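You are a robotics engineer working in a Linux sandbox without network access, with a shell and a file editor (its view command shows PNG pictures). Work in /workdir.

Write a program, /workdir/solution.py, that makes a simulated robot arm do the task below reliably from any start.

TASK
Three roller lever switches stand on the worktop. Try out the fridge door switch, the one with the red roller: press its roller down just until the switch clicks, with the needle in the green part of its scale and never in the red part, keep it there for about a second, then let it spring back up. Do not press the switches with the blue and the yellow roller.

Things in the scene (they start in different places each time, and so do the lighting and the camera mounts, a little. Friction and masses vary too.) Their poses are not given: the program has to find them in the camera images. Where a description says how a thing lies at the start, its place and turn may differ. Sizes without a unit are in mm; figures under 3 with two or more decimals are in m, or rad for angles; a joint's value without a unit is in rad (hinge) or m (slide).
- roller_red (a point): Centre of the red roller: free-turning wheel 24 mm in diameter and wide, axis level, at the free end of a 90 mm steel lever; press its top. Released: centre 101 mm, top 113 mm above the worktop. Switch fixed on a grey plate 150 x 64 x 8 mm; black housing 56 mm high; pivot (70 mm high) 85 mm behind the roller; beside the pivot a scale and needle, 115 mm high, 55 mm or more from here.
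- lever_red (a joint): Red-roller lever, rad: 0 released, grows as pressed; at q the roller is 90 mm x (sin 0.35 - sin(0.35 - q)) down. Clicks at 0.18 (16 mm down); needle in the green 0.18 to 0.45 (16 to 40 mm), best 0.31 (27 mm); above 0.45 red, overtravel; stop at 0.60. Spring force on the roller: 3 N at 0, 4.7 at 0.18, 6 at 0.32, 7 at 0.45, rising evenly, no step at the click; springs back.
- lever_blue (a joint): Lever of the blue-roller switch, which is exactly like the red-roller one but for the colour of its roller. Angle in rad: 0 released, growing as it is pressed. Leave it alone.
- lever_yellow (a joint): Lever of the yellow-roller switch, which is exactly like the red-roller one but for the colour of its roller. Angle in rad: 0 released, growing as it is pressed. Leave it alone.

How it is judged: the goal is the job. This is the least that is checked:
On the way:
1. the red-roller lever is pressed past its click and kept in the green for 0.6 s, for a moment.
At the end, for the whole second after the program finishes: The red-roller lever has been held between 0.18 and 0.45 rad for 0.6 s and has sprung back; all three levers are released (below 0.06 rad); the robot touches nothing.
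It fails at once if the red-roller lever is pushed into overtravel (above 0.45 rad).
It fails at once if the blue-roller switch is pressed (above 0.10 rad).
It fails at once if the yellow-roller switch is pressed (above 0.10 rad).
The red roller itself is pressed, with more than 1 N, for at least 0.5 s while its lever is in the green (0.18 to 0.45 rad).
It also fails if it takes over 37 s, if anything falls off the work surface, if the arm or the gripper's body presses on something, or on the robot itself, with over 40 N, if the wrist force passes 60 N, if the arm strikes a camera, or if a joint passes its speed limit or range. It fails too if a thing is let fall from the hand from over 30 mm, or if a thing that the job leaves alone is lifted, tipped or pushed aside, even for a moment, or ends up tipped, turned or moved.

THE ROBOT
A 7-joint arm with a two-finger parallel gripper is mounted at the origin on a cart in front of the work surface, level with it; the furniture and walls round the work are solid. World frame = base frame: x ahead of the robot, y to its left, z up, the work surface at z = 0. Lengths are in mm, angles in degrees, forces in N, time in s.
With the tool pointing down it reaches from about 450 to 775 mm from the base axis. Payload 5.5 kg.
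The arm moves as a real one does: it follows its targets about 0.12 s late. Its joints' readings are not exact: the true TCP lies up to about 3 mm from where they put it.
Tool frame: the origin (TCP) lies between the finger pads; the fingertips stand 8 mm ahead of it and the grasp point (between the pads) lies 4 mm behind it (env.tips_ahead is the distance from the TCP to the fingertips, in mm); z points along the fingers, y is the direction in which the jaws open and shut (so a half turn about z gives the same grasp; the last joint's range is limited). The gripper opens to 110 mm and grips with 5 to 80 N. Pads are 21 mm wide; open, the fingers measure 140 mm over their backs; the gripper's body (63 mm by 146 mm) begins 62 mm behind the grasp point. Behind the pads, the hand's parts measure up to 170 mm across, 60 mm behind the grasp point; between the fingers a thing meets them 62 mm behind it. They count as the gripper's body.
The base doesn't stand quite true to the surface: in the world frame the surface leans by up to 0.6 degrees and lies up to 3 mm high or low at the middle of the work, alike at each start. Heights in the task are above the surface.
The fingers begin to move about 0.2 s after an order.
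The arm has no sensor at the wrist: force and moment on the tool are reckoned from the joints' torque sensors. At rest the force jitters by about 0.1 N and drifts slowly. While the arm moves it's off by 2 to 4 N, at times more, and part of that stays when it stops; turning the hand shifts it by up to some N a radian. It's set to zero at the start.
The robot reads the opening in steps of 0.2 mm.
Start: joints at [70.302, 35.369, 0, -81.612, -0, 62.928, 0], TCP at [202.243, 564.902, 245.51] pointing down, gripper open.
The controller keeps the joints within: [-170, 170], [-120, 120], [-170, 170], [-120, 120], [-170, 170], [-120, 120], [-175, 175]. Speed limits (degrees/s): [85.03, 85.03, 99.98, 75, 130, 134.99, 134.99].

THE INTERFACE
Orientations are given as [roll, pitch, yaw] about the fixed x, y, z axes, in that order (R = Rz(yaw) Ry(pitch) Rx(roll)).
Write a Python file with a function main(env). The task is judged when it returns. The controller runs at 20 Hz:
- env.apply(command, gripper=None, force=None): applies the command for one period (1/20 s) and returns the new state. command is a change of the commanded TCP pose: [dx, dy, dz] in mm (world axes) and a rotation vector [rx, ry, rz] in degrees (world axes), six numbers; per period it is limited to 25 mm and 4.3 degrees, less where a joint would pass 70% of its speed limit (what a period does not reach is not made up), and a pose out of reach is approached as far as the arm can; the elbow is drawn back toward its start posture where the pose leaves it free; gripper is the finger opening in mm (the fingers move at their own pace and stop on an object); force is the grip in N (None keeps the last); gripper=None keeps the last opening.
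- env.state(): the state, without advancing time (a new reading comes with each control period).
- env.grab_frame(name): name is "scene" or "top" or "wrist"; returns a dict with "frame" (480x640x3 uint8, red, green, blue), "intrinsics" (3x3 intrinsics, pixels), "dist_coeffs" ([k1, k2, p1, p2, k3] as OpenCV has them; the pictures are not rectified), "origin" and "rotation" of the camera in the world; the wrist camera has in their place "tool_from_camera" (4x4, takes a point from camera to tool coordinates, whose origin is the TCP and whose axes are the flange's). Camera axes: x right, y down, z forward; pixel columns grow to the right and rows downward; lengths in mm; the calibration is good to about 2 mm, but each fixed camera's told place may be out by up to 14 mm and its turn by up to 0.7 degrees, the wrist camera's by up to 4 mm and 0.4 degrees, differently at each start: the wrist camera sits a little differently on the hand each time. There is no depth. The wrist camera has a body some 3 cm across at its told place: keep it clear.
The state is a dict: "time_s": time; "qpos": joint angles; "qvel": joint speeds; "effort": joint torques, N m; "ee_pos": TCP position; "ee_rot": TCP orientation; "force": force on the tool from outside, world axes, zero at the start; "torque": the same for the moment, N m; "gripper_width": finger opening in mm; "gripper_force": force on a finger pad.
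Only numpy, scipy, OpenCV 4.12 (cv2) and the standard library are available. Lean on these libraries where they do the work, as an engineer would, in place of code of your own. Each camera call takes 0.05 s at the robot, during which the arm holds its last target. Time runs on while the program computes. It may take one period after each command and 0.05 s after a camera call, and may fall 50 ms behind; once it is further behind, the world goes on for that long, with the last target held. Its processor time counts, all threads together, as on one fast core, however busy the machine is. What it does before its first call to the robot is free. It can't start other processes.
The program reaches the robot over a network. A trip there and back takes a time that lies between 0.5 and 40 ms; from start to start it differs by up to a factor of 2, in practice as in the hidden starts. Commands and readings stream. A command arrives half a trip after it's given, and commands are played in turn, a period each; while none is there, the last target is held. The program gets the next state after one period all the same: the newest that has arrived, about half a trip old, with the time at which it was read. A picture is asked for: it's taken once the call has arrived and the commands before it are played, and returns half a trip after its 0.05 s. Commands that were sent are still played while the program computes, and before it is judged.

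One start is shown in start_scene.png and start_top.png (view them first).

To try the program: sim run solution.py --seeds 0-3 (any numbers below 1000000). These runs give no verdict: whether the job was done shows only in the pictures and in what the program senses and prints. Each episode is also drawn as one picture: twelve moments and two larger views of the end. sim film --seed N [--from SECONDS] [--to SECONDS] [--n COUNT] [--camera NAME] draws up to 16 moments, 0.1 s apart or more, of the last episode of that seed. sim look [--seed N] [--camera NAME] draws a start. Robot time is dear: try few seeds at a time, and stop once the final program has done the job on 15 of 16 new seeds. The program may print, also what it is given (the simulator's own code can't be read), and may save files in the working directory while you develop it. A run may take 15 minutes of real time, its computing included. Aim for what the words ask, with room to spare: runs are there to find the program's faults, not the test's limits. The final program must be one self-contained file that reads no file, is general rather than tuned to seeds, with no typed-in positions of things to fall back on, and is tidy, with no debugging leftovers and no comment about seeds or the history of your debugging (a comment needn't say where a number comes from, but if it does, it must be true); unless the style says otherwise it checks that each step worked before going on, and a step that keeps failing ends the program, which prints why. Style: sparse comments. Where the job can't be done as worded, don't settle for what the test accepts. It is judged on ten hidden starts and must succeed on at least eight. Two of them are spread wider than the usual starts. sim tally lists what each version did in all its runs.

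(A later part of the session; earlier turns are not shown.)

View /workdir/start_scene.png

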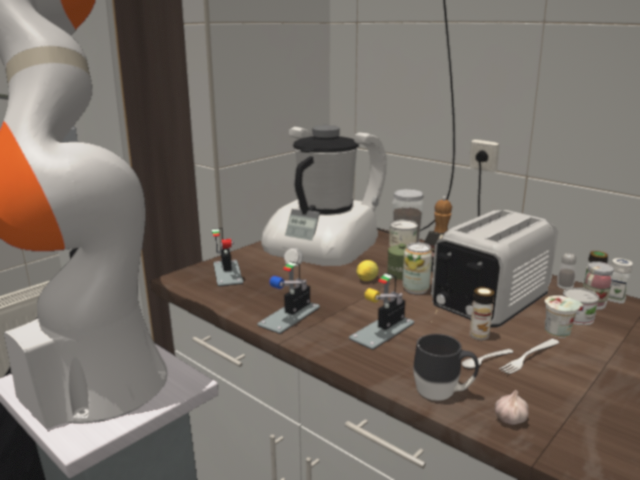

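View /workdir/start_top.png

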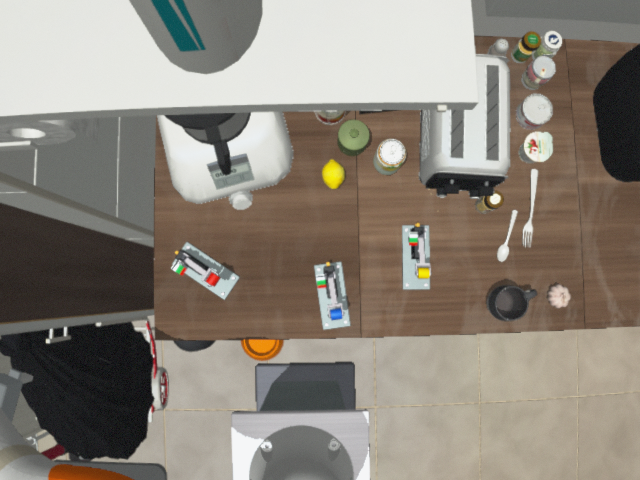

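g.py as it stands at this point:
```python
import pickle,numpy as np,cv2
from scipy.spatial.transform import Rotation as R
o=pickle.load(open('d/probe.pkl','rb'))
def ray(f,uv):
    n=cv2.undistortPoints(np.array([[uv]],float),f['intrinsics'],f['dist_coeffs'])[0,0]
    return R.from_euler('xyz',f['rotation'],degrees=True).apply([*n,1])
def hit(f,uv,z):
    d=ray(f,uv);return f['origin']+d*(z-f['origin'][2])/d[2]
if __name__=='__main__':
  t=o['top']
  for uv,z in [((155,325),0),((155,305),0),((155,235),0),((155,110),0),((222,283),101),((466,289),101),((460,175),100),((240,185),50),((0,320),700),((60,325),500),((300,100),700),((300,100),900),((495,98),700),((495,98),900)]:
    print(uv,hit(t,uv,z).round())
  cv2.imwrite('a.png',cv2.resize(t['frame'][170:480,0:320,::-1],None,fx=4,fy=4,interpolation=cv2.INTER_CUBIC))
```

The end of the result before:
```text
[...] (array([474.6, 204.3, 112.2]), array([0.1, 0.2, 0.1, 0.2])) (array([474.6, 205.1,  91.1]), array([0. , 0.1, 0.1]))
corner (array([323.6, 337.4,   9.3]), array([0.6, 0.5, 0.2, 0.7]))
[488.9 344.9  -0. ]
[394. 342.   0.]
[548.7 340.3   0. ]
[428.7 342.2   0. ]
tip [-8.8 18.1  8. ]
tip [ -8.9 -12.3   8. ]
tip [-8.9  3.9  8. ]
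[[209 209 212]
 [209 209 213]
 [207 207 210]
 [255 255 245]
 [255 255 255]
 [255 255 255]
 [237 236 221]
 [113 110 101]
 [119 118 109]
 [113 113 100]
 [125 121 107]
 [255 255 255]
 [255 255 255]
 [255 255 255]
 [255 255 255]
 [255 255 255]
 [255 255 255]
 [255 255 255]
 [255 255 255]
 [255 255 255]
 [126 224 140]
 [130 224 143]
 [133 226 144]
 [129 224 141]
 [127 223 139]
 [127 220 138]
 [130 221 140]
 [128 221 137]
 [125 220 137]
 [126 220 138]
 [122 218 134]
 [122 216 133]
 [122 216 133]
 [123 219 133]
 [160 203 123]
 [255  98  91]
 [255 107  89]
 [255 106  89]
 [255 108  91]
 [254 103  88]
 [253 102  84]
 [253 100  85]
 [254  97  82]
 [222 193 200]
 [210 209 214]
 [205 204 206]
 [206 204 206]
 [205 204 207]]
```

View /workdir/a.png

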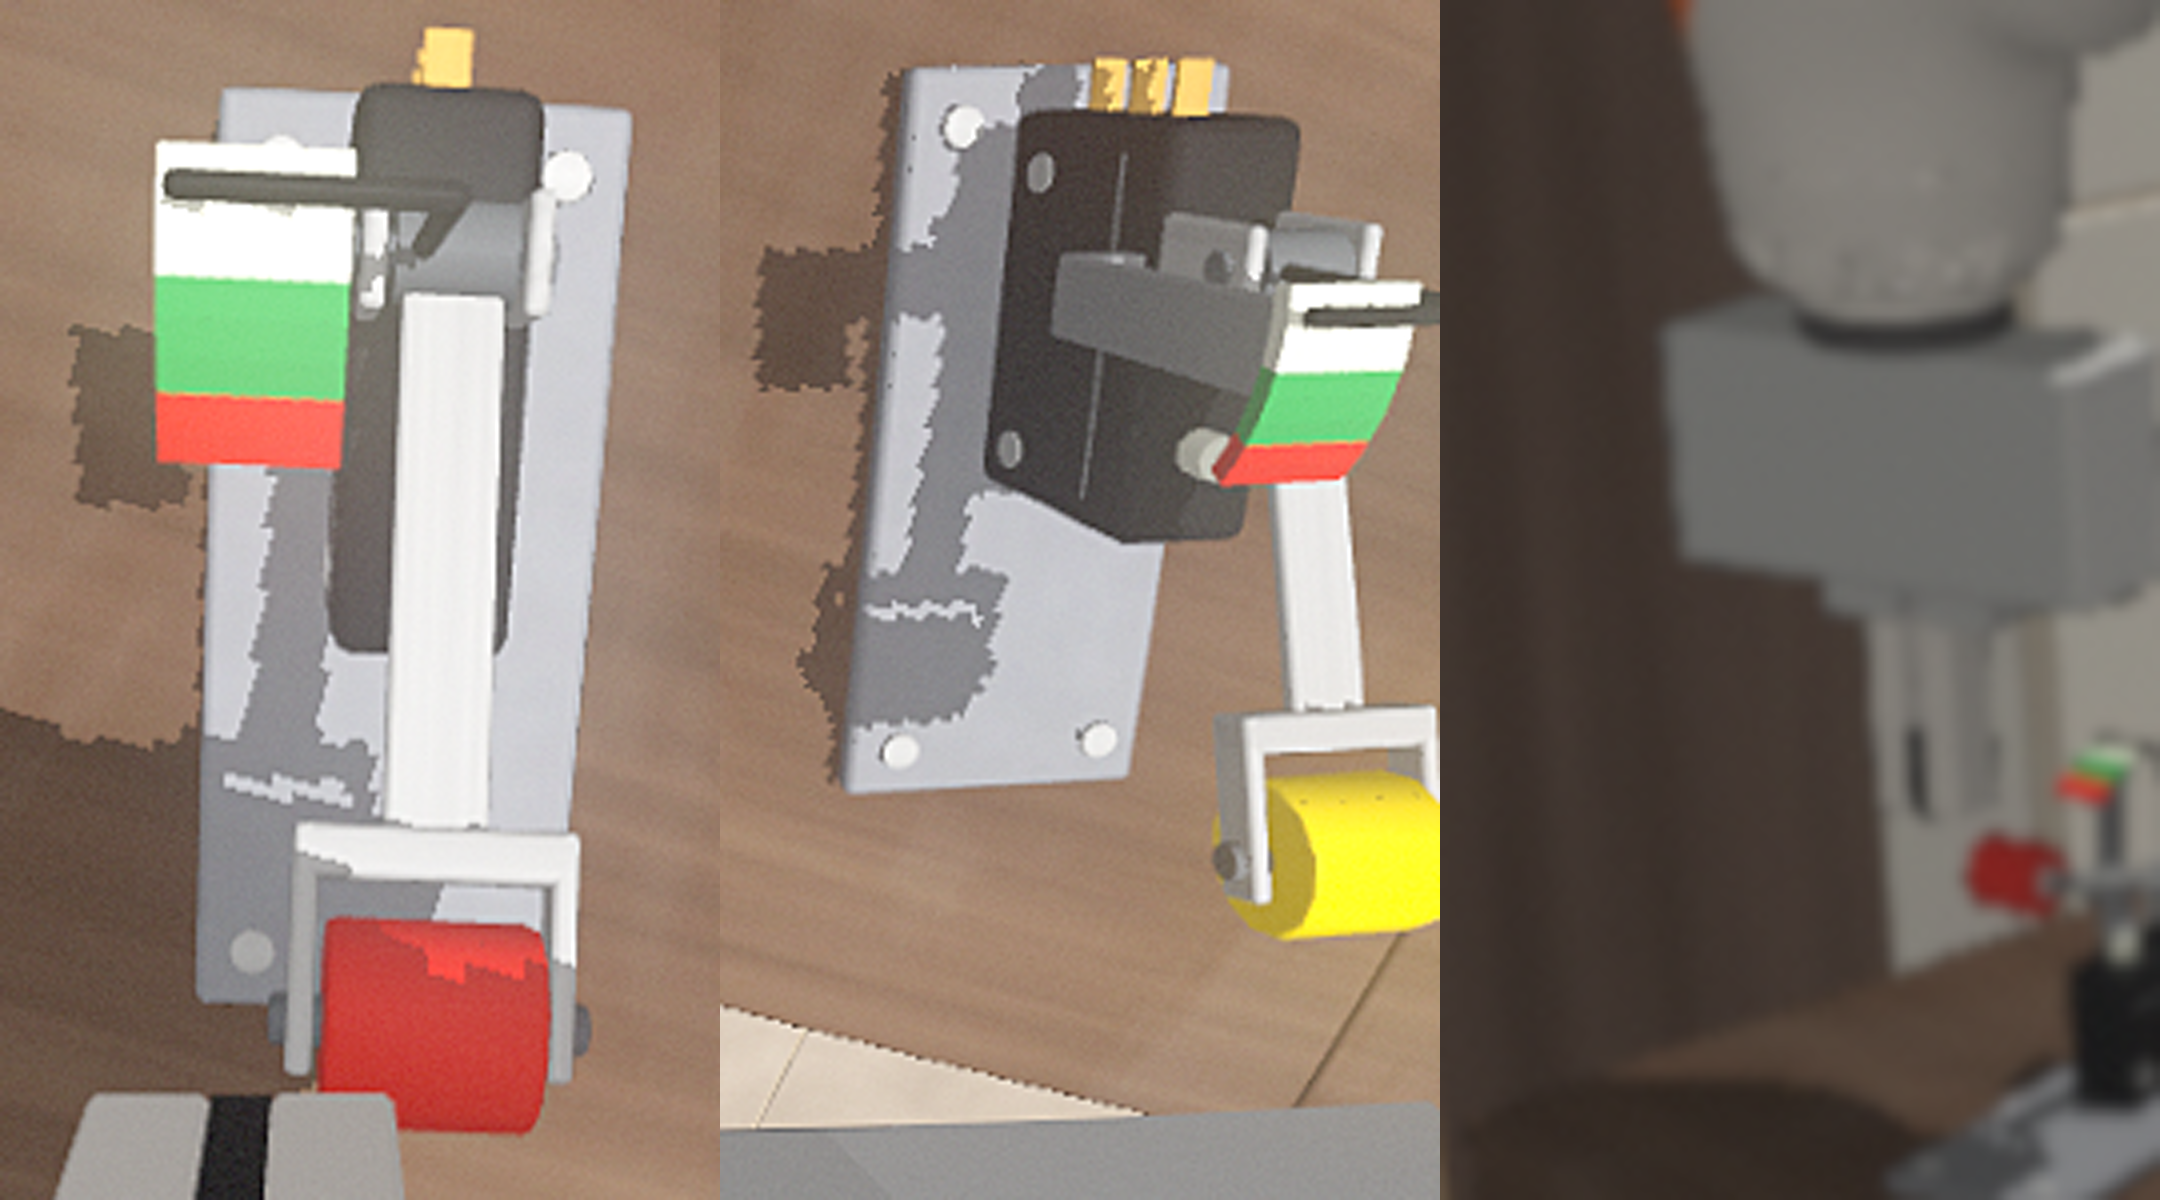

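```bash
cd /workdir; cat > solution.py <<'E'
"""Press the red roller switch into the green of its scale, hold it, and let it go.

The top camera finds the switch, the wrist camera aims the closed fingers and reads the needle.
Lengths are in mm, lever angles in rad.
"""
from dataclasses import dataclass
from itertools import product

import cv2
import numpy as np
from scipy.ndimage import uniform_filter1d
from scipy.spatial.transform import Rotation

UP = np.array([0.0, 0.0, 1.0])
RATE = 20

# Switch
ROLLER_Z, ROLLER_RADIUS = 101.0, 12.0
LEVER_LENGTH, LEVER_SLOPE = 90.0, 0.35
RELEASED, CLICK, BEST, OVERTRAVEL, STOP = 0.06, 0.18, 0.31, 0.45, 0.60
SCALE_RADIUS, NEEDLE_RADIUS, SCALE_SIDE = 42.0, 44.0, 21.2
HOLD_S = 1.0

# Robot; outline points are in the tool frame: hand body, then camera
SHOULDER = np.array([0.0, 0.0, 360.0])
WRIST_BEHIND, WRIST_RADIUS, MIN_WRIST_REACH = 275.5, 90.0, 425.0
HAND_OUTLINE = np.array([*product((-32, 32), (-73, 73), (-66, -150)),
                         *product((-90, -50), (-25, 25), (-110, -150))], float)
TIP_HALF_WIDTH, OPENING, GRIP = 13.0, 2.0, 20.0
FORCE_LIMIT = 20.0

# The tall cabinet left of the worktop is passed with the hand drawn in.
CABINET_SIDE_Y, CABINET_MARGIN = 338.0, 20.0
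TUCK_RADIUS, TUCK_Z = 345.0, 370.0
SURVEY_Z, SURVEY_ASIDE, HOVER = 230.0, 90.0, 45.0


class Failure(Exception):
    pass


def roller_drop(q):
    return LEVER_LENGTH * (np.sin(LEVER_SLOPE) - np.sin(LEVER_SLOPE - q))


def euler(angles):
    return Rotation.from_euler("xyz", angles, degrees=True)


def pointing_down(heading):
    """Hand orientation with the camera on the side the heading points to."""
    return euler([180, 0, np.degrees(heading) + 180])


def to_polar(p):
    return np.array([np.hypot(p[0], p[1]), np.arctan2(p[1], p[0]), p[2]])


def from_polar(radius, azimuth, z):
    return np.array([radius * np.cos(azimuth), radius * np.sin(azimuth), z])


@dataclass
class Switch:
    roller: np.ndarray
    heading: float  # from the roller toward the pivot

    @classmethod
    def from_marks(cls, roller, green):
        offset = to_polar(green - roller)[1] - to_polar(GREEN_OFFSET)[1]
        return cls(roller, offset)

    @property
    def back(self):
        return from_polar(1.0, self.heading, 0.0)

    @property
    def side(self):
        return np.cross(UP, self.back)

    def scale_point(self, q, radius=SCALE_RADIUS, side=SCALE_SIDE):
        q, side = np.asarray(q)[..., None], np.asarray(side)[..., None]
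        pivot = self.roller + LEVER_LENGTH * (np.cos(LEVER_SLOPE) * self.back - np.sin(LEVER_SLOPE) * UP)
        return pivot + side * self.side + radius * (np.cos(q) * UP - np.sin(q) * self.back)


GREEN_OFFSET = Switch(np.zeros(3), 0.0).scale_point((CLICK + OVERTRAVEL) / 2)
GREEN_Z = ROLLER_Z + GREEN_OFFSET[2]


class View:
    """A picture with its camera's pose in the world."""

    def __init__(self, env, name):
        shot = env.grab_frame(name)
        self.image = shot["frame"]
        self.K = np.asarray(shot["intrinsics"], float)
        self.dist = np.asarray(shot["dist_coeffs"], float)
        if name == "wrist":
            state, mount = env.state(), np.asarray(shot["tool_from_camera"])
            tool = euler(state["ee_rot"])
            self.origin = state["ee_pos"] + tool.apply(mount[:3, 3])
            self.axes = tool.as_matrix() @ mount[:3, :3]
        else:
            self.origin = np.asarray(shot["origin"], float)
            self.axes = euler(shot["rotation"]).as_matrix()

    def on_level(self, pixel, z):
        x, y = cv2.undistortPoints(np.array([[pixel]], float), self.K, self.dist)[0, 0]
        ray = self.axes @ [x, y, 1.0]
        return self.origin + ray * (z - self.origin[2]) / ray[2]

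    def sample(self, points):
        """Colours seen at a 2-D grid of world points."""
        local = (points.reshape(-1, 3) - self.origin) @ self.axes
        pixels = cv2.projectPoints(local, np.zeros(3), np.zeros(3), self.K, self.dist)[0]
        grid = pixels.reshape(*points.shape[:2], 2).astype(np.float32)
        return cv2.remap(self.image, grid, None, cv2.INTER_LINEAR)

    def blobs(self, mask, z):
        """Centre and area (mm^2) of each patch, taken to lie at height z."""
        found = []
        for contour in cv2.findContours(mask.astype(np.uint8), cv2.RETR_EXTERNAL, cv2.CHAIN_APPROX_SIMPLE)[0]:
            hull = cv2.convexHull(contour)
            m = cv2.moments(hull)
            if m["m00"] < 3:
                continue
            centre = self.on_level((m["m10"] / m["m00"], m["m01"] / m["m00"]), z)
            mm_per_pixel = (centre - self.origin) @ self.axes[:, 2] / self.K[0, 0]
            found.append((centre, (m["m00"] + cv2.arcLength(hull, True) / 2) * mm_per_pixel ** 2))
        return found


def colour_masks(image):
    r, g, b = cv2.split(image.astype(np.float32))
    red = (r > 1.5 * g) & (r > 1.5 * b) & (r - g > 25) & (g - b < 0.22 * (r - b))
    green = (g > 1.2 * r) & (g > 1.1 * b) & (g - r > 15)
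    return red, green


def find_marks(view, near=None):
    """Centres of the red roller and of the green band on its scale, or None."""
    red, green = colour_masks(view.image)
    rollers = [c for c, area in view.blobs(red, ROLLER_Z) if 330 < area < 1200
               and (near is None or np.linalg.norm((c - near)[:2]) < 45)]
    bands = [c for c, area in view.blobs(green, GREEN_Z) if 70 < area < 400]
    angles = np.linspace(CLICK + 0.04, STOP - 0.02, 12)[:, None]
    best, best_cost = None, 1.0
    for roller, band in product(rollers, bands):
        misfit = abs(to_polar(band - roller)[0] - to_polar(GREEN_OFFSET)[0])
        if misfit > 10:
            continue
        # On the roller's own scale the red band lies toward the roller.
        switch = Switch.from_marks(roller, band)
        strip = switch.scale_point(angles, side=SCALE_SIDE + np.linspace(-5, 5, 5))
        strip += band - switch.scale_point((CLICK + OVERTRAVEL) / 2)
        reddish = colour_masks(view.sample(strip))[0][angles[:, 0] > OVERTRAVEL].mean()
        cost = misfit / 20 + (1 - reddish) * 0.8
        if cost < best_cost:
            best, best_cost = (roller, band), cost
    return best


def triangulate(views, points, height):
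    """Point nearest to the sight lines, drawn weakly toward its nominal height."""
    rows, values = [0.15 * UP[None]], [[0.15 * height]]
    for view, point in zip(views, points):
        ray = (point - view.origin) / np.linalg.norm(point - view.origin)
        across = np.eye(3) - np.outer(ray, ray)
        rows.append(across)
        values.append(across @ point)
    return np.linalg.lstsq(np.vstack(rows), np.concatenate(values), rcond=None)[0]


def read_needle(view, switch):
    """Lever angle shown by the needle, or None if the scale can't be made out."""
    step = 0.005
    angles = np.arange(-0.35, 0.9, step)
    sides = SCALE_SIDE + np.arange(-16.0, 16.1)
    red, green = colour_masks(view.sample(switch.scale_point(angles[:, None], side=sides)))
    if green.sum() < 200:
        return None
    middle = np.abs(sides - np.average(sides, weights=green.sum(0))) <= 4
    red, green = red[:, middle].mean(1), green[:, middle].mean(1)

    def band(profile, shift, low, high):
        return profile[(angles >= low + shift) & (angles < high + shift)].mean()

    # The coloured bands fix the scale's zero, whatever the error of the camera mount.
    shifts = np.arange(-0.2, 0.2, step)
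    fit = [band(green, s, CLICK, OVERTRAVEL) + band(red, s, OVERTRAVEL, STOP) for s in shifts]
    if max(fit) < 1.2:
        return None
    angles = np.arange(-0.07, STOP - 0.02, step)
    arc = switch.scale_point(angles[:, None] + shifts[np.argmax(fit)], NEEDLE_RADIUS, sides[middle])
    brightness = uniform_filter1d(view.sample(arc).max(2).mean(1), 9, mode="nearest")
    if brightness.min() > 0.8 * np.median(brightness):
        return None
    return float(angles[np.argmin(brightness)])


def plan_press(switch, tips_ahead):
    """TCP position at first touch and hand orientation, as upright as cabinet and reach allow."""
    best = None
    for roll, pitch in sorted(product(range(0, 27, 2), range(0, 17, 2)), key=lambda a: np.hypot(*a)):
        roll, pitch = np.radians([roll, pitch])
        rot = (Rotation.from_rotvec(pitch * switch.side) * Rotation.from_rotvec(roll * switch.back)
               * pointing_down(switch.heading))
        # The roller runs about 5 mm away from the pivot on its way down.
        tip = (switch.roller + (ROLLER_RADIUS * np.sin(pitch) - 3.0) * switch.back
               + (ROLLER_RADIUS * np.cos(pitch) + TIP_HALF_WIDTH * np.sin(roll)) * UP)
        tcp = tip - rot.apply([0, 0, tips_ahead])
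        wrist = tcp - rot.apply([0, 0, WRIST_BEHIND])
        if to_polar(wrist - SHOULDER)[0] < MIN_WRIST_REACH:
            continue
        clearance = CABINET_SIDE_Y - max((tcp + rot.apply(HAND_OUTLINE))[:, 1].max(), wrist[1] + WRIST_RADIUS)
        if clearance >= CABINET_MARGIN:
            return tcp, rot
        if clearance > (best[0] if best else CABINET_MARGIN / 4):
            best = clearance, tcp, rot
    if best is None:
        raise Failure("no way to reach the red roller clear of the cabinet")
    return best[1:]


class Arm:
    def __init__(self, env):
        self.env = env
        self.resync()

    def resync(self):
        state = self.env.state()
        self.pos, self.rot = np.array(state["ee_pos"], float), euler(state["ee_rot"])

    def step(self, pos, rot):
        command = np.r_[pos - self.pos, (rot * self.rot.inv()).as_rotvec(degrees=True)]
        self.pos, self.rot = pos, rot
        return self.env.apply(command, gripper=OPENING, force=GRIP)

    def wait(self, seconds):
        for _ in range(round(seconds * RATE)):
            self.step(self.pos, self.rot)

    def move(self, pos, rot=None, speed=150.0, guarded=True):
        """Move smoothly in polar coordinates about the base, and check the arrival."""
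        rot = self.rot if rot is None else rot
        for _ in range(3):
            start, start_rot = to_polar(self.pos), self.rot
            change, turn = to_polar(pos) - start, (rot * start_rot.inv()).as_rotvec()
            angle = np.degrees(max(abs(change[1]), np.linalg.norm(turn) / 1.3))
            periods = int(RATE * max(np.linalg.norm(pos - self.pos) / speed, angle / 32, 0.4))
            force = np.array(self.env.state()["force"])
            for t in np.linspace(0, 1, periods + 1)[1:]:
                t = t * t * (3 - 2 * t)
                state = self.step(from_polar(*(start + t * change)), Rotation.from_rotvec(t * turn) * start_rot)
                if guarded and np.linalg.norm(state["force"] - force) > FORCE_LIMIT:
                    self.move(from_polar(*start), start_rot, speed, guarded=False)
                    raise Failure("the hand met an obstacle")
            self.wait(0.35)
            state = self.env.state()
            if (np.linalg.norm(state["ee_pos"] - pos) < 2
                    and (euler(state["ee_rot"]) * rot.inv()).magnitude() < np.radians(1)):
                return
            self.resync()
        raise Failure(f"the arm does not reach {np.round(pos)}")


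def look(env, camera, measure, what):
    for _ in range(3):
        view = View(env, camera)
        result = measure(view)
        if result is not None:
            return view, result
    raise Failure(f"the {camera} camera does not show {what}")


def needle(env, switch):
    return look(env, "wrist", lambda view: read_needle(view, switch), "the needle")[1]


def approach(env, arm):
    """Bring the hand round the cabinet to above the red roller, and return the switch's pose."""
    switch = Switch.from_marks(*look(env, "top", find_marks, "the red roller")[1])
    radius, azimuth, _ = to_polar(switch.roller)
    radius = max(radius, MIN_WRIST_REACH)
    azimuth -= np.copysign(SURVEY_ASIDE / radius, azimuth)
    azimuth = min(azimuth, np.arcsin((CABINET_SIDE_Y - WRIST_RADIUS - 2 * CABINET_MARGIN) / radius))
    arm.move(from_polar(TUCK_RADIUS, to_polar(arm.pos)[1], TUCK_Z))
    arm.move(from_polar(TUCK_RADIUS, azimuth, TUCK_Z), pointing_down(azimuth), speed=220)
    arm.move(from_polar(radius, azimuth, SURVEY_Z), pointing_down(switch.heading))

    def sight(near):
        return look(env, "wrist", lambda view: find_marks(view, near), "the red roller")

    first, first_marks = sight(switch.roller)
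    touch, rot = plan_press(Switch.from_marks(*first_marks), env.tips_ahead)
    arm.move(touch + HOVER * UP, rot, speed=100)
    second, second_marks = sight(first_marks[0])
    roller, band = (triangulate((first, second), pair, z)
                    for *pair, z in zip(first_marks, second_marks, (ROLLER_Z, GREEN_Z)))
    if abs(roller[2] - ROLLER_Z) > 12:
        raise Failure("the two wrist views disagree about the red roller")
    return Switch.from_marks(roller, band)


def press(env, arm, switch, touch):
    """Press into the green and hold; returns the needle's reading at the end of the hold."""
    # A short first stroke shows on the needle how high the roller really is.
    for depth in (9.0, 15.0, 21.0):
        arm.move(touch - depth * UP, speed=25)
        q = needle(env, switch)
        if q > 0.04:
            break
    else:
        raise Failure("the needle does not follow the fingers")
    for _ in range(3):
        depth += roller_drop(BEST) - roller_drop(q)
        if abs(depth - roller_drop(BEST)) > 11:
            raise Failure("the needle disagrees with the depth of the press")
        arm.move(touch - depth * UP, speed=25)
        arrived = env.state()["time_s"] - 0.2
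        q = needle(env, switch)
        if abs(q - BEST) < 0.06:
            break
    else:
        raise Failure("the needle does not settle in the green")
    arm.wait(HOLD_S - 0.1 - (env.state()["time_s"] - arrived))
    q = needle(env, switch)
    if not CLICK < q < OVERTRAVEL:
        raise Failure("the needle left the green during the hold")
    return q


def try_switch(env, arm):
    switch = approach(env, arm)
    touch, rot = plan_press(switch, env.tips_ahead)
    arm.move(touch + 15 * UP, rot, speed=50)
    for last_try in (False, True):
        if abs(needle(env, switch)) > RELEASED:
            raise Failure("the needle is not at rest before the press")
        try:
            held = press(env, arm, switch, touch)
            break
        except Failure as failure:
            if last_try:
                raise
            print(f"Pressing again: {failure}")
        finally:
            arm.move(touch + 25 * UP, speed=50, guarded=False)
    rest = needle(env, switch)
    arm.move(touch + HOVER * UP, speed=50)
    if rest > RELEASED:
        raise Failure("the lever did not spring back")
    print(f"Done: needle held at {held:.2f} rad, back at {rest:.2f} rad")


def main(env):
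    try:
        try_switch(env, Arm(env))
    except Failure as failure:
        print(f"Stopped: {failure}")
E
cat > off.py <<'E'
import pickle,numpy as np,cv2,time,solution as S
np.set_printoptions(precision=1,suppress=True)
o=pickle.load(open('d/probe.pkl','rb'))
class E:
    def __init__(s,f): s.f=f
    def grab_frame(s,n): return s.f
    def state(s): return s.f['s']
if __name__=='__main__':
  ims=[]
  for i in range(100,140):
    f=dict(o['top']);f['frame']=cv2.imread(f'd/top_{i}.png')[...,::-1].copy()
    v=S.View(E(f),'top');t=time.time();m=S.find_marks(v);t=time.time()-t
    r,g=S.colour_masks(v.image)
    if m is None: print(i,None);continue
    sw=S.Switch.from_marks(*m)
    print(i,sw.roller,'r',round(S.to_polar(sw.roller)[0]),'hd',round(np.degrees(sw.heading)),'d',round(S.to_polar(m[1]-m[0])[0],1),sorted([round(a) for c,a in v.blobs(r,101) if c[0]>300 and abs(c[1])<400])[::-1],[round(a) for c,a in v.blobs(g,109) if 300<c[0]<680 and abs(c[1])<400],round(t,3))
  l,F=pickle.load(open('d/p2.pkl','rb'))
  V=[S.View(E(f),'wrist') for f in F[2:5]];M=[S.find_marks(v) for v in V];print(M)
  sw=S.Switch.from_marks(*M[1]);print([S.read_needle(v,sw) for v in V],np.degrees(sw.heading))
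  t=time.time();print(S.plan_press(S.Switch(np.array([400,285,101.]),0.),8.)[1].as_euler('xyz',degrees=True),time.time()-t)
E
python3 off.py
```

```text
100 [488.1 189.  101. ] r 523 hd -32 d 74.1 [558, 131, 127, 124, 123] [216, 220, 196] 0.028
101 [392.2  27.2 101. ] r 393 hd -31 d 73.5 [552, 143, 135, 135, 120, 90] [207, 167, 206] 0.021
102 [ 562.  -111.7  101. ] r 573 hd -34 d 73.0 [542, 349, 140, 122, 120, 102] [202, 226, 202] 0.019
103 [ 454.1 -257.2  101. ] r 522 hd 5 d 74.2 [594, 153, 139, 129, 96, 76] [218, 235, 187, 45] 0.017
104 [504.3 174.6 101. ] r 534 hd -27 d 74.5 [619, 150, 125, 122, 120, 120] [220, 220, 199, 40] 0.016
105 [ 424.9 -224.4  101. ] r 480 hd 11 d 74.2 [618, 334, 132, 124, 118, 115, 93] [213, 214, 205] 0.017
106 [ 402.2 -237.8  101. ] r 467 hd -12 d 75.8 [569, 217, 180, 137, 133, 115] [209, 225, 191, 45] 0.018
107 [471.  -83.1 101. ] r 478 hd 13 d 73.9 [544, 126, 125, 115, 114, 96] [223, 208, 226] 0.016
108 [ 403.6 -339.   101. ] r 527 hd -51 d 74.7 [578, 341, 168, 143, 126, 111, 100] [225, 195, 205, 45] 0.018
109 [487.4  -2.6 101. ] r 487 hd 14 d 74.9 [591, 155, 138, 137, 120, 112] [204, 206, 199, 42] 0.016
110 [387.8 -19.9 101. ] r 388 hd 13 d 73.7 [584, 148, 139, 134, 122, 115] [205, 233, 201] 0.019
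111 [ 377.8 -229.7  101. ] r 442 hd 0 d 76.2 [600, 152, 151, 139] [203, 167, 204] 0.02
112 [ 424.9 -247.   101. ] r 491 hd -20 d 74.4 [601, 145, 142, 138, 136, 134] [234, 210, 194] 0.022
113 [418.7 -83.9 101. ] r 427 hd -14 d 73.1 [533, 309, 128, 123, 119, 94] [188, 181, 190] 0.022
114 [ 396.5 -153.1  101. ] r 425 hd -1 d 74.5 [557, 360, 152, 117, 104, 104, 103] [211, 216, 219, 33] 0.022
115 [ 429.2 -185.7  101. ] r 468 hd 17 d 74.9 [605, 154, 126, 122, 118, 95] [209, 224, 229, 40] 0.02
116 [ 455.7 -267.7  101. ] r 528 hd 21 d 75.8 [585, 353, 151, 142, 138, 122] [224, 206, 175] 0.019
117 [505.1 112.2 101. ] r 517 hd -13 d 72.8 [540, 151, 143, 133, 111, 76] [213, 194, 218] 0.02
118 [530.  -13.7 101. ] r 530 hd 15 d 73.2 [580, 145, 136, 132, 101] [198, 204, 219] 0.022
119 [463.1 297.3 101. ] r 550 hd 5 d 73.7 [598, 151, 149, 138, 80, 66] [211, 202, 223, 41] 0.021
120 [473.3 198.  101. ] r 513 hd -8 d 74.0 [577, 132, 129, 126, 115] [197, 213, 204, 36] 0.021
121 [441.2  10.7 101. ] r 441 hd -20 d 73.3 [570, 130, 130, 118, 109, 52] [196, 201, 210, 37] 0.019
122 [452.4   7.  101. ] r 452 hd 17 d 75.1 [599, 140, 136, 129, 115] [188, 212, 212] 0.02
123 [452.2  65.7 101. ] r 457 hd -43 d 74.5 [602, 150, 144, 132, 118, 111, 38] [215, 186, 212] 0.021
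124 [ 391.2 -105.9  101. ] r 405 hd -13 d 74.6 [610, 144, 144, 143, 93] [220, 219, 194] 0.027
125 [ 432.1 -133.6  101. ] r 452 hd -23 d 74.0 [568, 146, 134, 134, 126, 86, 64] [197, 193, 205] 0.024
126 [496.5 163.7 101. ] r 523 hd -3 d 74.8 [577, 338, 146, 140, 116, 115] [216, 206, 218, 45] 0.03
127 [ 441.3 -257.9  101. ] r 511 hd -40 d 74.2 [571, 154, 148, 129, 109] [215, 209, 217] 0.02
128 [ 443.3 -240.6  101. ] r 504 hd -20 d 74.4 [561, 337, 155, 136, 133, 121, 96] [228, 231, 211] 0.022
129 [423.7 -97.1 101. ] r 435 hd -41 d 74.6 [589, 152, 137, 131, 119, 109] [193, 213, 219] 0.02
130 [375.2 218.4 101. ] r 434 hd 20 d 74.2 [575, 150, 132, 123, 107, 90] [246, 234, 204] 0.021
131 [ 385.8 -198.6  101. ] r 434 hd -11 d 74.0 [585, 328, 148, 139, 126, 117, 108] [203, 201, 198, 36] 0.023
132 [421.1  96.3 101. ] r 432 hd -26 d 74.1 [917, 572, 152, 146, 143, 122] [217, 225, 212] 0.022
133 [ 467.1 -367.9  101. ] r 595 hd 23 d 75.1 [561, 159, 152, 138] [231, 206, 192] 0.019
134 [ 420.5 -137.   101. ] r 442 hd 8 d 75.2 [564, 171, 143, 131, 123, 53] [214, 227, 224] 0.02
135 [485.8 256.6 101. ] r 549 hd -3 d 72.6 [551, 372, 144, 130, 116, 103, 94] [203, 182, 210] 0.02
136 [387.6 148.6 101. ] r 415 hd -46 d 73.9 [581, 321, 149, 135, 105, 101, 38] [188, 171, 217] 0.021
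137 [423.3  52.6 101. ] r 427 hd 15 d 74.7 [597, 337, 127, 126, 123, 106, 106] [220, 242, 213, 39] 0.022
138 [ 344.4 -301.7  101. ] r 458 hd -43 d 74.7 [564, 161, 146, 129, 102] [186, 191, 187] 0.022
139 [580.9 -28.7 101. ] r 582 hd -31 d 73.5 [572, 336, 145, 139, 131, 114] [205, 221, 221] 0.018
[(array([418. , 166.4, 101. ]), array([483.3, 206.5, 110.1])), (array([417.5, 165.9, 101. ]), array([483.3, 206.5, 110.1])), (array([417.7, 165.4, 101. ]), array([483.3, 206.3, 110.1]))]
[5.551115123125783e-17, -0.009999999999999953, -0.004999999999999949] 15.144225814484958
[154.   0. 180.] 0.057684898376464844
```

```bash
cd /workdir; cat > tail.txt <<'E'


_main = main
def main(env):
    import pickle, os
    class W:
        tips_ahead = env.tips_ahead
        log = []; fr = []
        def state(s): return env.state()
        def apply(s, *a, **k):
            r = env.apply(*a, **k); s.log.append(r); return r
        def grab_frame(s, n):
            f = env.grab_frame(n); s.fr.append(dict(f, s=env.state(), name=n)); return f
    g = globals(); rn, pp = read_needle, plan_press
    def rn2(v, sw):
        q = rn(v, sw); s = env.state(); print('t %.2f z %.1f q' % (s['time_s'], s['ee_pos'][2]), q and round(q, 3), 'F', s['force'].round(1)); return q
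    def pp2(sw, t):
        r = pp(sw, t); print('roller', sw.roller.round(1), round(np.degrees(sw.heading), 1), 'touch', r[0].round(1), r[1].as_euler('xyz', degrees=True).round()); return r
    g['read_needle'], g['plan_press'] = rn2, pp2
    w = W(); _main(w)
    g['read_needle'], g['plan_press'] = rn, pp
    Q = np.array([s['qpos'] for s in w.log]); print('qmin', Q.min(0).round(), 'qmax', Q.max(0).round())
    i = 0
    while os.path.exists(f'd/run{i}.pkl'): i += 1
    pickle.dump((w.log, w.fr), open(f'd/run{i}.pkl', 'wb')); print('saved', i)
E
cat solution.py tail.txt > dbg.py; sim run dbg.py --seeds 119,110,104
```

```text
seed 119: ran (15.1 s)
  peaks (forces smoothed over 0.04 s; joint_speed as a share of its limit): {'wrist_N': 5.66, 'joint_speed': 0.38}
  printed:
    roller [491.7 278.  101. ] 4.4 touch [489.  274.5 125.6] [ 156.    0. -176.]
    roller [491.3 277.3 100.1] 4.0 touch [488.5 273.8 124.7] [ 156.    0. -176.]
    t 8.74 z 139.7 q -0.015 F [-3.4 -3.6 -0.7]
    t 10.11 z 115.8 q 0.165 F [-3.  -5.   3.2]
    t 11.03 z 102.9 q 0.325 F [-2.1 -4.2  4. ]
    t 11.73 z 102.9 q 0.325 F [-2.  -4.1  4.1]
    t 13.04 z 149.7 q -0.02 F [-1.4 -2.4 -2.1]
    Done: needle held at 0.33 rad, back at -0.02 rad
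    qmin [   7.   -5.  -22. -114.   -2.   34.   -8.] qmax [ 70.  43.  15. -82.  29.  71.  11.]
    saved 2
seed 110: ran (15.21 s)
  peaks (forces smoothed over 0.04 s; joint_speed as a share of its limit): {'wrist_N': 5.79, 'joint_speed': 0.39}
  printed:
    roller [426.4 -39.9 101. ] 16.4 touch [423.5 -40.7 121. ] [-180.    0. -164.]
    roller [427.2 -38.1 104.8] 15.9 touch [424.3 -39.  124.8] [-180.    0. -164.]
    t 8.38 z 139.8 q -0.005 F [-3.1 -2.1  0.9]
    t 9.75 z 115.9 q 0.08 F [-4.  -0.4  4.4]
    t 10.97 z 95.5 q 0.315 F [-4.4 -1.   6.1]
    t 11.68 z 95.5 q 0.315 F [-4.5 -1.   6. ]
    t 13.15 z 149.8 q -0.005 F [-3.2 -1.8 -0.8]
    Done: needle held at 0.32 rad, back at -0.00 rad
    qmin [   4.   -5.  -29. -117.   -2.   31.  -33.] qmax [ 70.  35.   0. -82.  13.  71.   3.]
    saved 0
seed 104: ran (15.54 s)
  peaks (forces smoothed over 0.04 s; joint_speed as a share of its limit): {'wrist_N': 5.67, 'joint_speed': 0.41}
  printed:
    roller [520.8 183.9 101. ] -26.8 touch [518.1 185.3 121. ] [180.   0. 153.]
    roller [521.4 181.5 105.7] -25.6 touch [518.7 182.8 125.7] [180.   0. 154.]
    t 8.83 z 140.7 q -0.005 F [-1.9 -1.1  0.2]
    t 10.20 z 116.8 q 0.1 F [-1.7 -1.7  3.8]
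    t 11.31 z 98.2 q 0.315 F [-1.5  0.8  5.6]
    t 12.02 z 98.2 q 0.315 F [-1.7  0.8  5.6]
    t 13.48 z 150.7 q -0.005 F [-1.6 -0.6 -1.1]
    Done: needle held at 0.32 rad, back at -0.00 rad
    qmin [  20.   -5.  -27. -114.   -2.   42.   -0.] qmax [ 70.  42.   0. -82.  12.  71.  44.]
    saved 1
seed 104 drawn, picture: /workdir/pics/film_5_104.png
seed 110 drawn, picture: /workdir/pics/film_5_110.png
seed 119 drawn, picture: /workdir/pics/film_5_119.png
3 run
```

```bash
cd /workdir; cat > v.py <<'E'
import cv2,numpy as np,pickle,sys
rows=[]
for i in sys.argv[1:]:
    l,f=pickle.load(open(f'd/run{i}.pkl','rb'))
    rows.append(np.hstack([x['frame'][:400,100:540,::-1] for x in [f[1],f[3],f[4],f[-2],f[-1]]]))
cv2.imwrite('a.png',np.vstack(rows))
E
python3 v.py 2 0 1
```

View /workdir/a.png

View /workdir/pics/film_5_119.png

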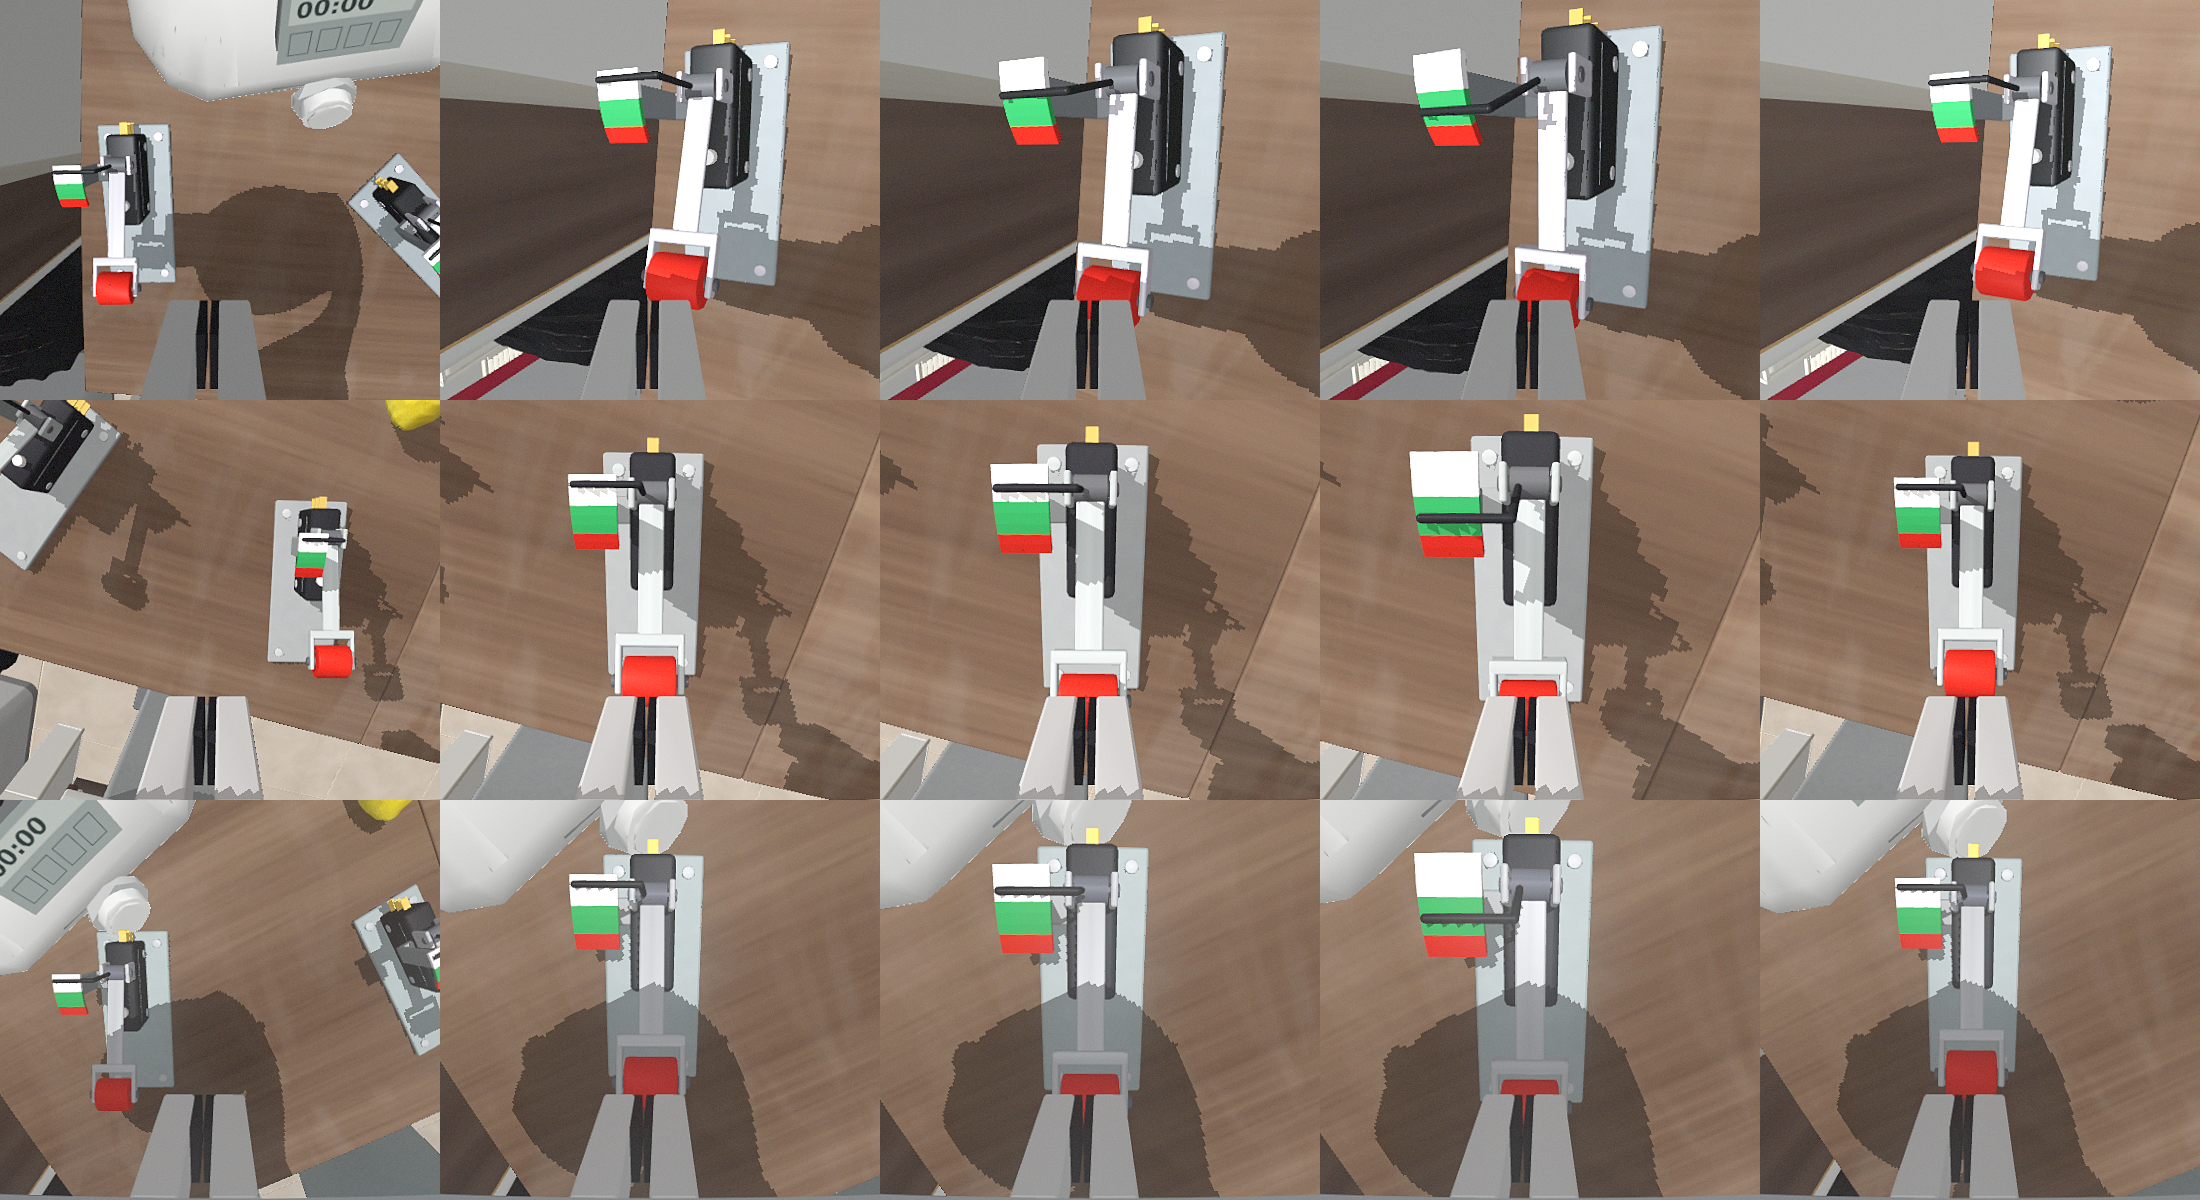

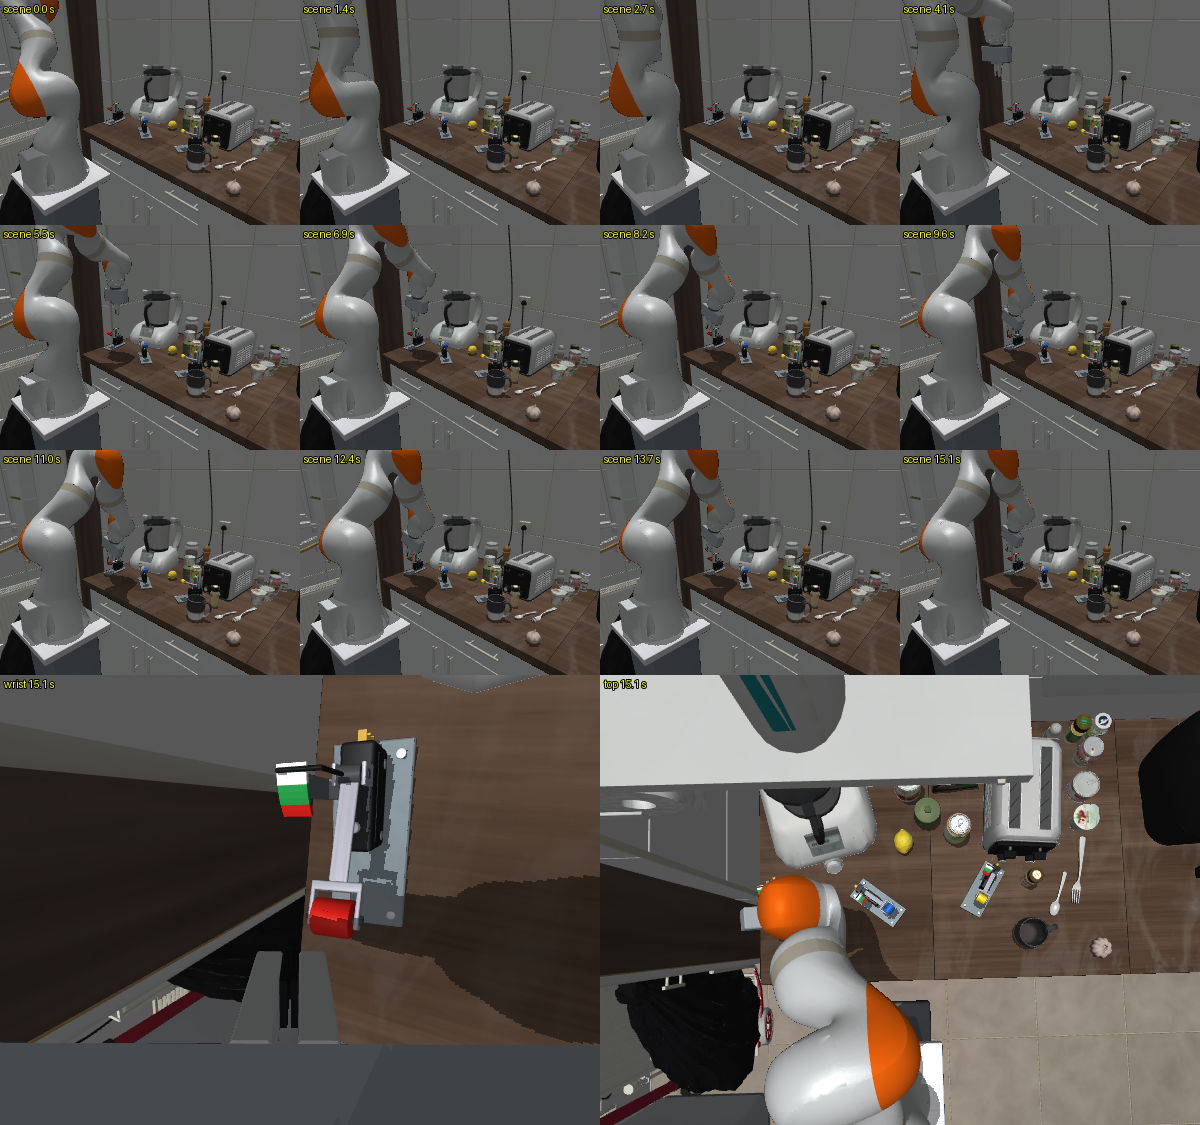

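```bash
cd /workdir; python3 - <<'E'
s=open('solution.py').read()
s=s.replace("230.0, 90.0, 45.0","230.0, 90.0, 55.0")
s=s.replace("if abs(depth - roller_drop(BEST)) > 11:","if depth > roller_drop(BEST) + 11:")
s=s.replace("""        offset = to_polar(green - roller)[1] - to_polar(GREEN_OFFSET)[1]
        return cls(roller, offset)""","""        return cls(roller, to_polar(green - roller)[1] - to_polar(GREEN_OFFSET)[1])""")
open('solution.py','w').write(s)
E
cat > off2.py <<'E'
from off import *
src=open('solution.py').read().replace("        if cost < best_cost:","        C.append((round(cost,2),round(reddish,2)))\n        if cost < best_cost:")
G={'C':[],'__name__':'solution'};exec(src,G)
for i in range(100,140):
    f=dict(o['top']);f['frame']=cv2.imread(f'd/top_{i}.png')[...,::-1].copy();G['C'].clear()
    G['find_marks'](G['View'](E(f),'top'));print(i,[tuple(map(float,c)) for c in sorted(G['C'])],end='; ')
print()
for k in range(3):
    l,F=pickle.load(open(f'd/run{k}.pkl','rb'))
    for f in F[1:3]:
        G['C'].clear();v=G['View'](E(f),'wrist');G['find_marks'](v);print(G['C'])
for x in (370,480):
  for y in (260,275,285,295,305):
    row=[]
    for h in (-50,-30,-15,0,15,30):
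        try:
            t,r=S.plan_press(S.Switch(np.array([x,y,103.]),np.radians(h)),8.)
            row.append('%d/%d'%(np.degrees(np.arccos(-r.apply([0,0,1])[2])),338-(t+r.apply(S.HAND_OUTLINE))[:,1].max()))
        except S.Failure: row.append('--')
    print(x,y,row)
l,F=pickle.load(open('d/run2.pkl','rb'))
V=[S.View(E(f),'wrist') for f in F[1:]]
print([V[0].on_level(u,3) for u in [(181,100),(184,380)]])
cv2.imwrite('a.png',np.hstack([V[0].image,V[1].image,V[4].image])[...,::-1])
E
python3 off2.py
```

View /workdir/a.png

```text
100 [(0.26, 0.7)]; 101 [(0.26, 0.75)]; 102 [(0.28, 0.75)]; 103 [(0.22, 0.75)]; 104 [(0.21, 0.75)]; 105 [(0.26, 0.7)]; 106 [(0.26, 0.75)]; 107 [(0.24, 0.75)]; 108 [(0.21, 0.75)]; 109 [(0.21, 0.75)]; 110 [(0.25, 0.75)]; 111 [(0.32, 0.7)]; 112 [(0.21, 0.75)]; 113 [(0.28, 0.75)]; 114 [(0.25, 0.7)]; 115 [(0.21, 0.75)]; 116 [(0.26, 0.75)]; 117 [(0.29, 0.75)]; 118 [(0.27, 0.75)]; 119 [(0.24, 0.75)]; 120 [(0.31, 0.65)]; 121 [(0.26, 0.75)]; 122 [(0.22, 0.75)]; 123 [(0.2, 0.75)]; 124 [(0.2, 0.75)]; 125 [(0.23, 0.75)]; 126 [(0.21, 0.75)]; 127 [(0.18, 0.8)]; 128 [(0.21, 0.75)]; 129 [(0.2, 0.75)]; 130 [(0.26, 0.7)]; 131 [(0.23, 0.75)]; 132 [(0.23, 0.75)]; 133 [(0.22, 0.75)]; 134 [(0.23, 0.75)]; 135 [(0.3, 0.75)]; 136 [(0.24, 0.75)]; 137 [(0.28, 0.65)]; 138 [(0.21, 0.75)]; 139 [(0.25, 0.75)]; 
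[(np.float64(0.11), np.float64(1.0))]
[(np.float64(0.12), np.float64(1.0))]
[(np.float64(0.1), np.float64(1.0))]
[(np.float64(0.16), np.float64(1.0))]
[(np.float64(0.13), np.float64(1.0))]
[(np.float64(0.18), np.float64(1.0))]
370 260 ['10/20', '16/22', '16/21', '12/21', '15/22', '15/20']
370 275 ['17/17', '22/17', '24/21', '22/23', '24/20', '25/19']
370 285 ['18/9', '23/10', '30/20', '26/19', '25/13', '25/9']
370 295 ['--', '--', '30/10', '26/9', '--', '--']
370 305 ['--', '--', '--', '--', '--', '--']
480 260 ['10/20', '15/20', '15/20', '11/21', '15/22', '15/20']
480 275 ['19/21', '23/20', '24/20', '21/23', '24/20', '25/19']
480 285 ['25/21', '29/20', '30/20', '25/19', '25/13', '25/9']
480 295 ['30/19', '30/12', '30/10', '25/9', '--', '--']
480 305 ['30/9', '--', '--', '--', '--', '--']
[array([627.9, 335.7,   3. ]), array([331.9, 339.5,   3. ])]
```

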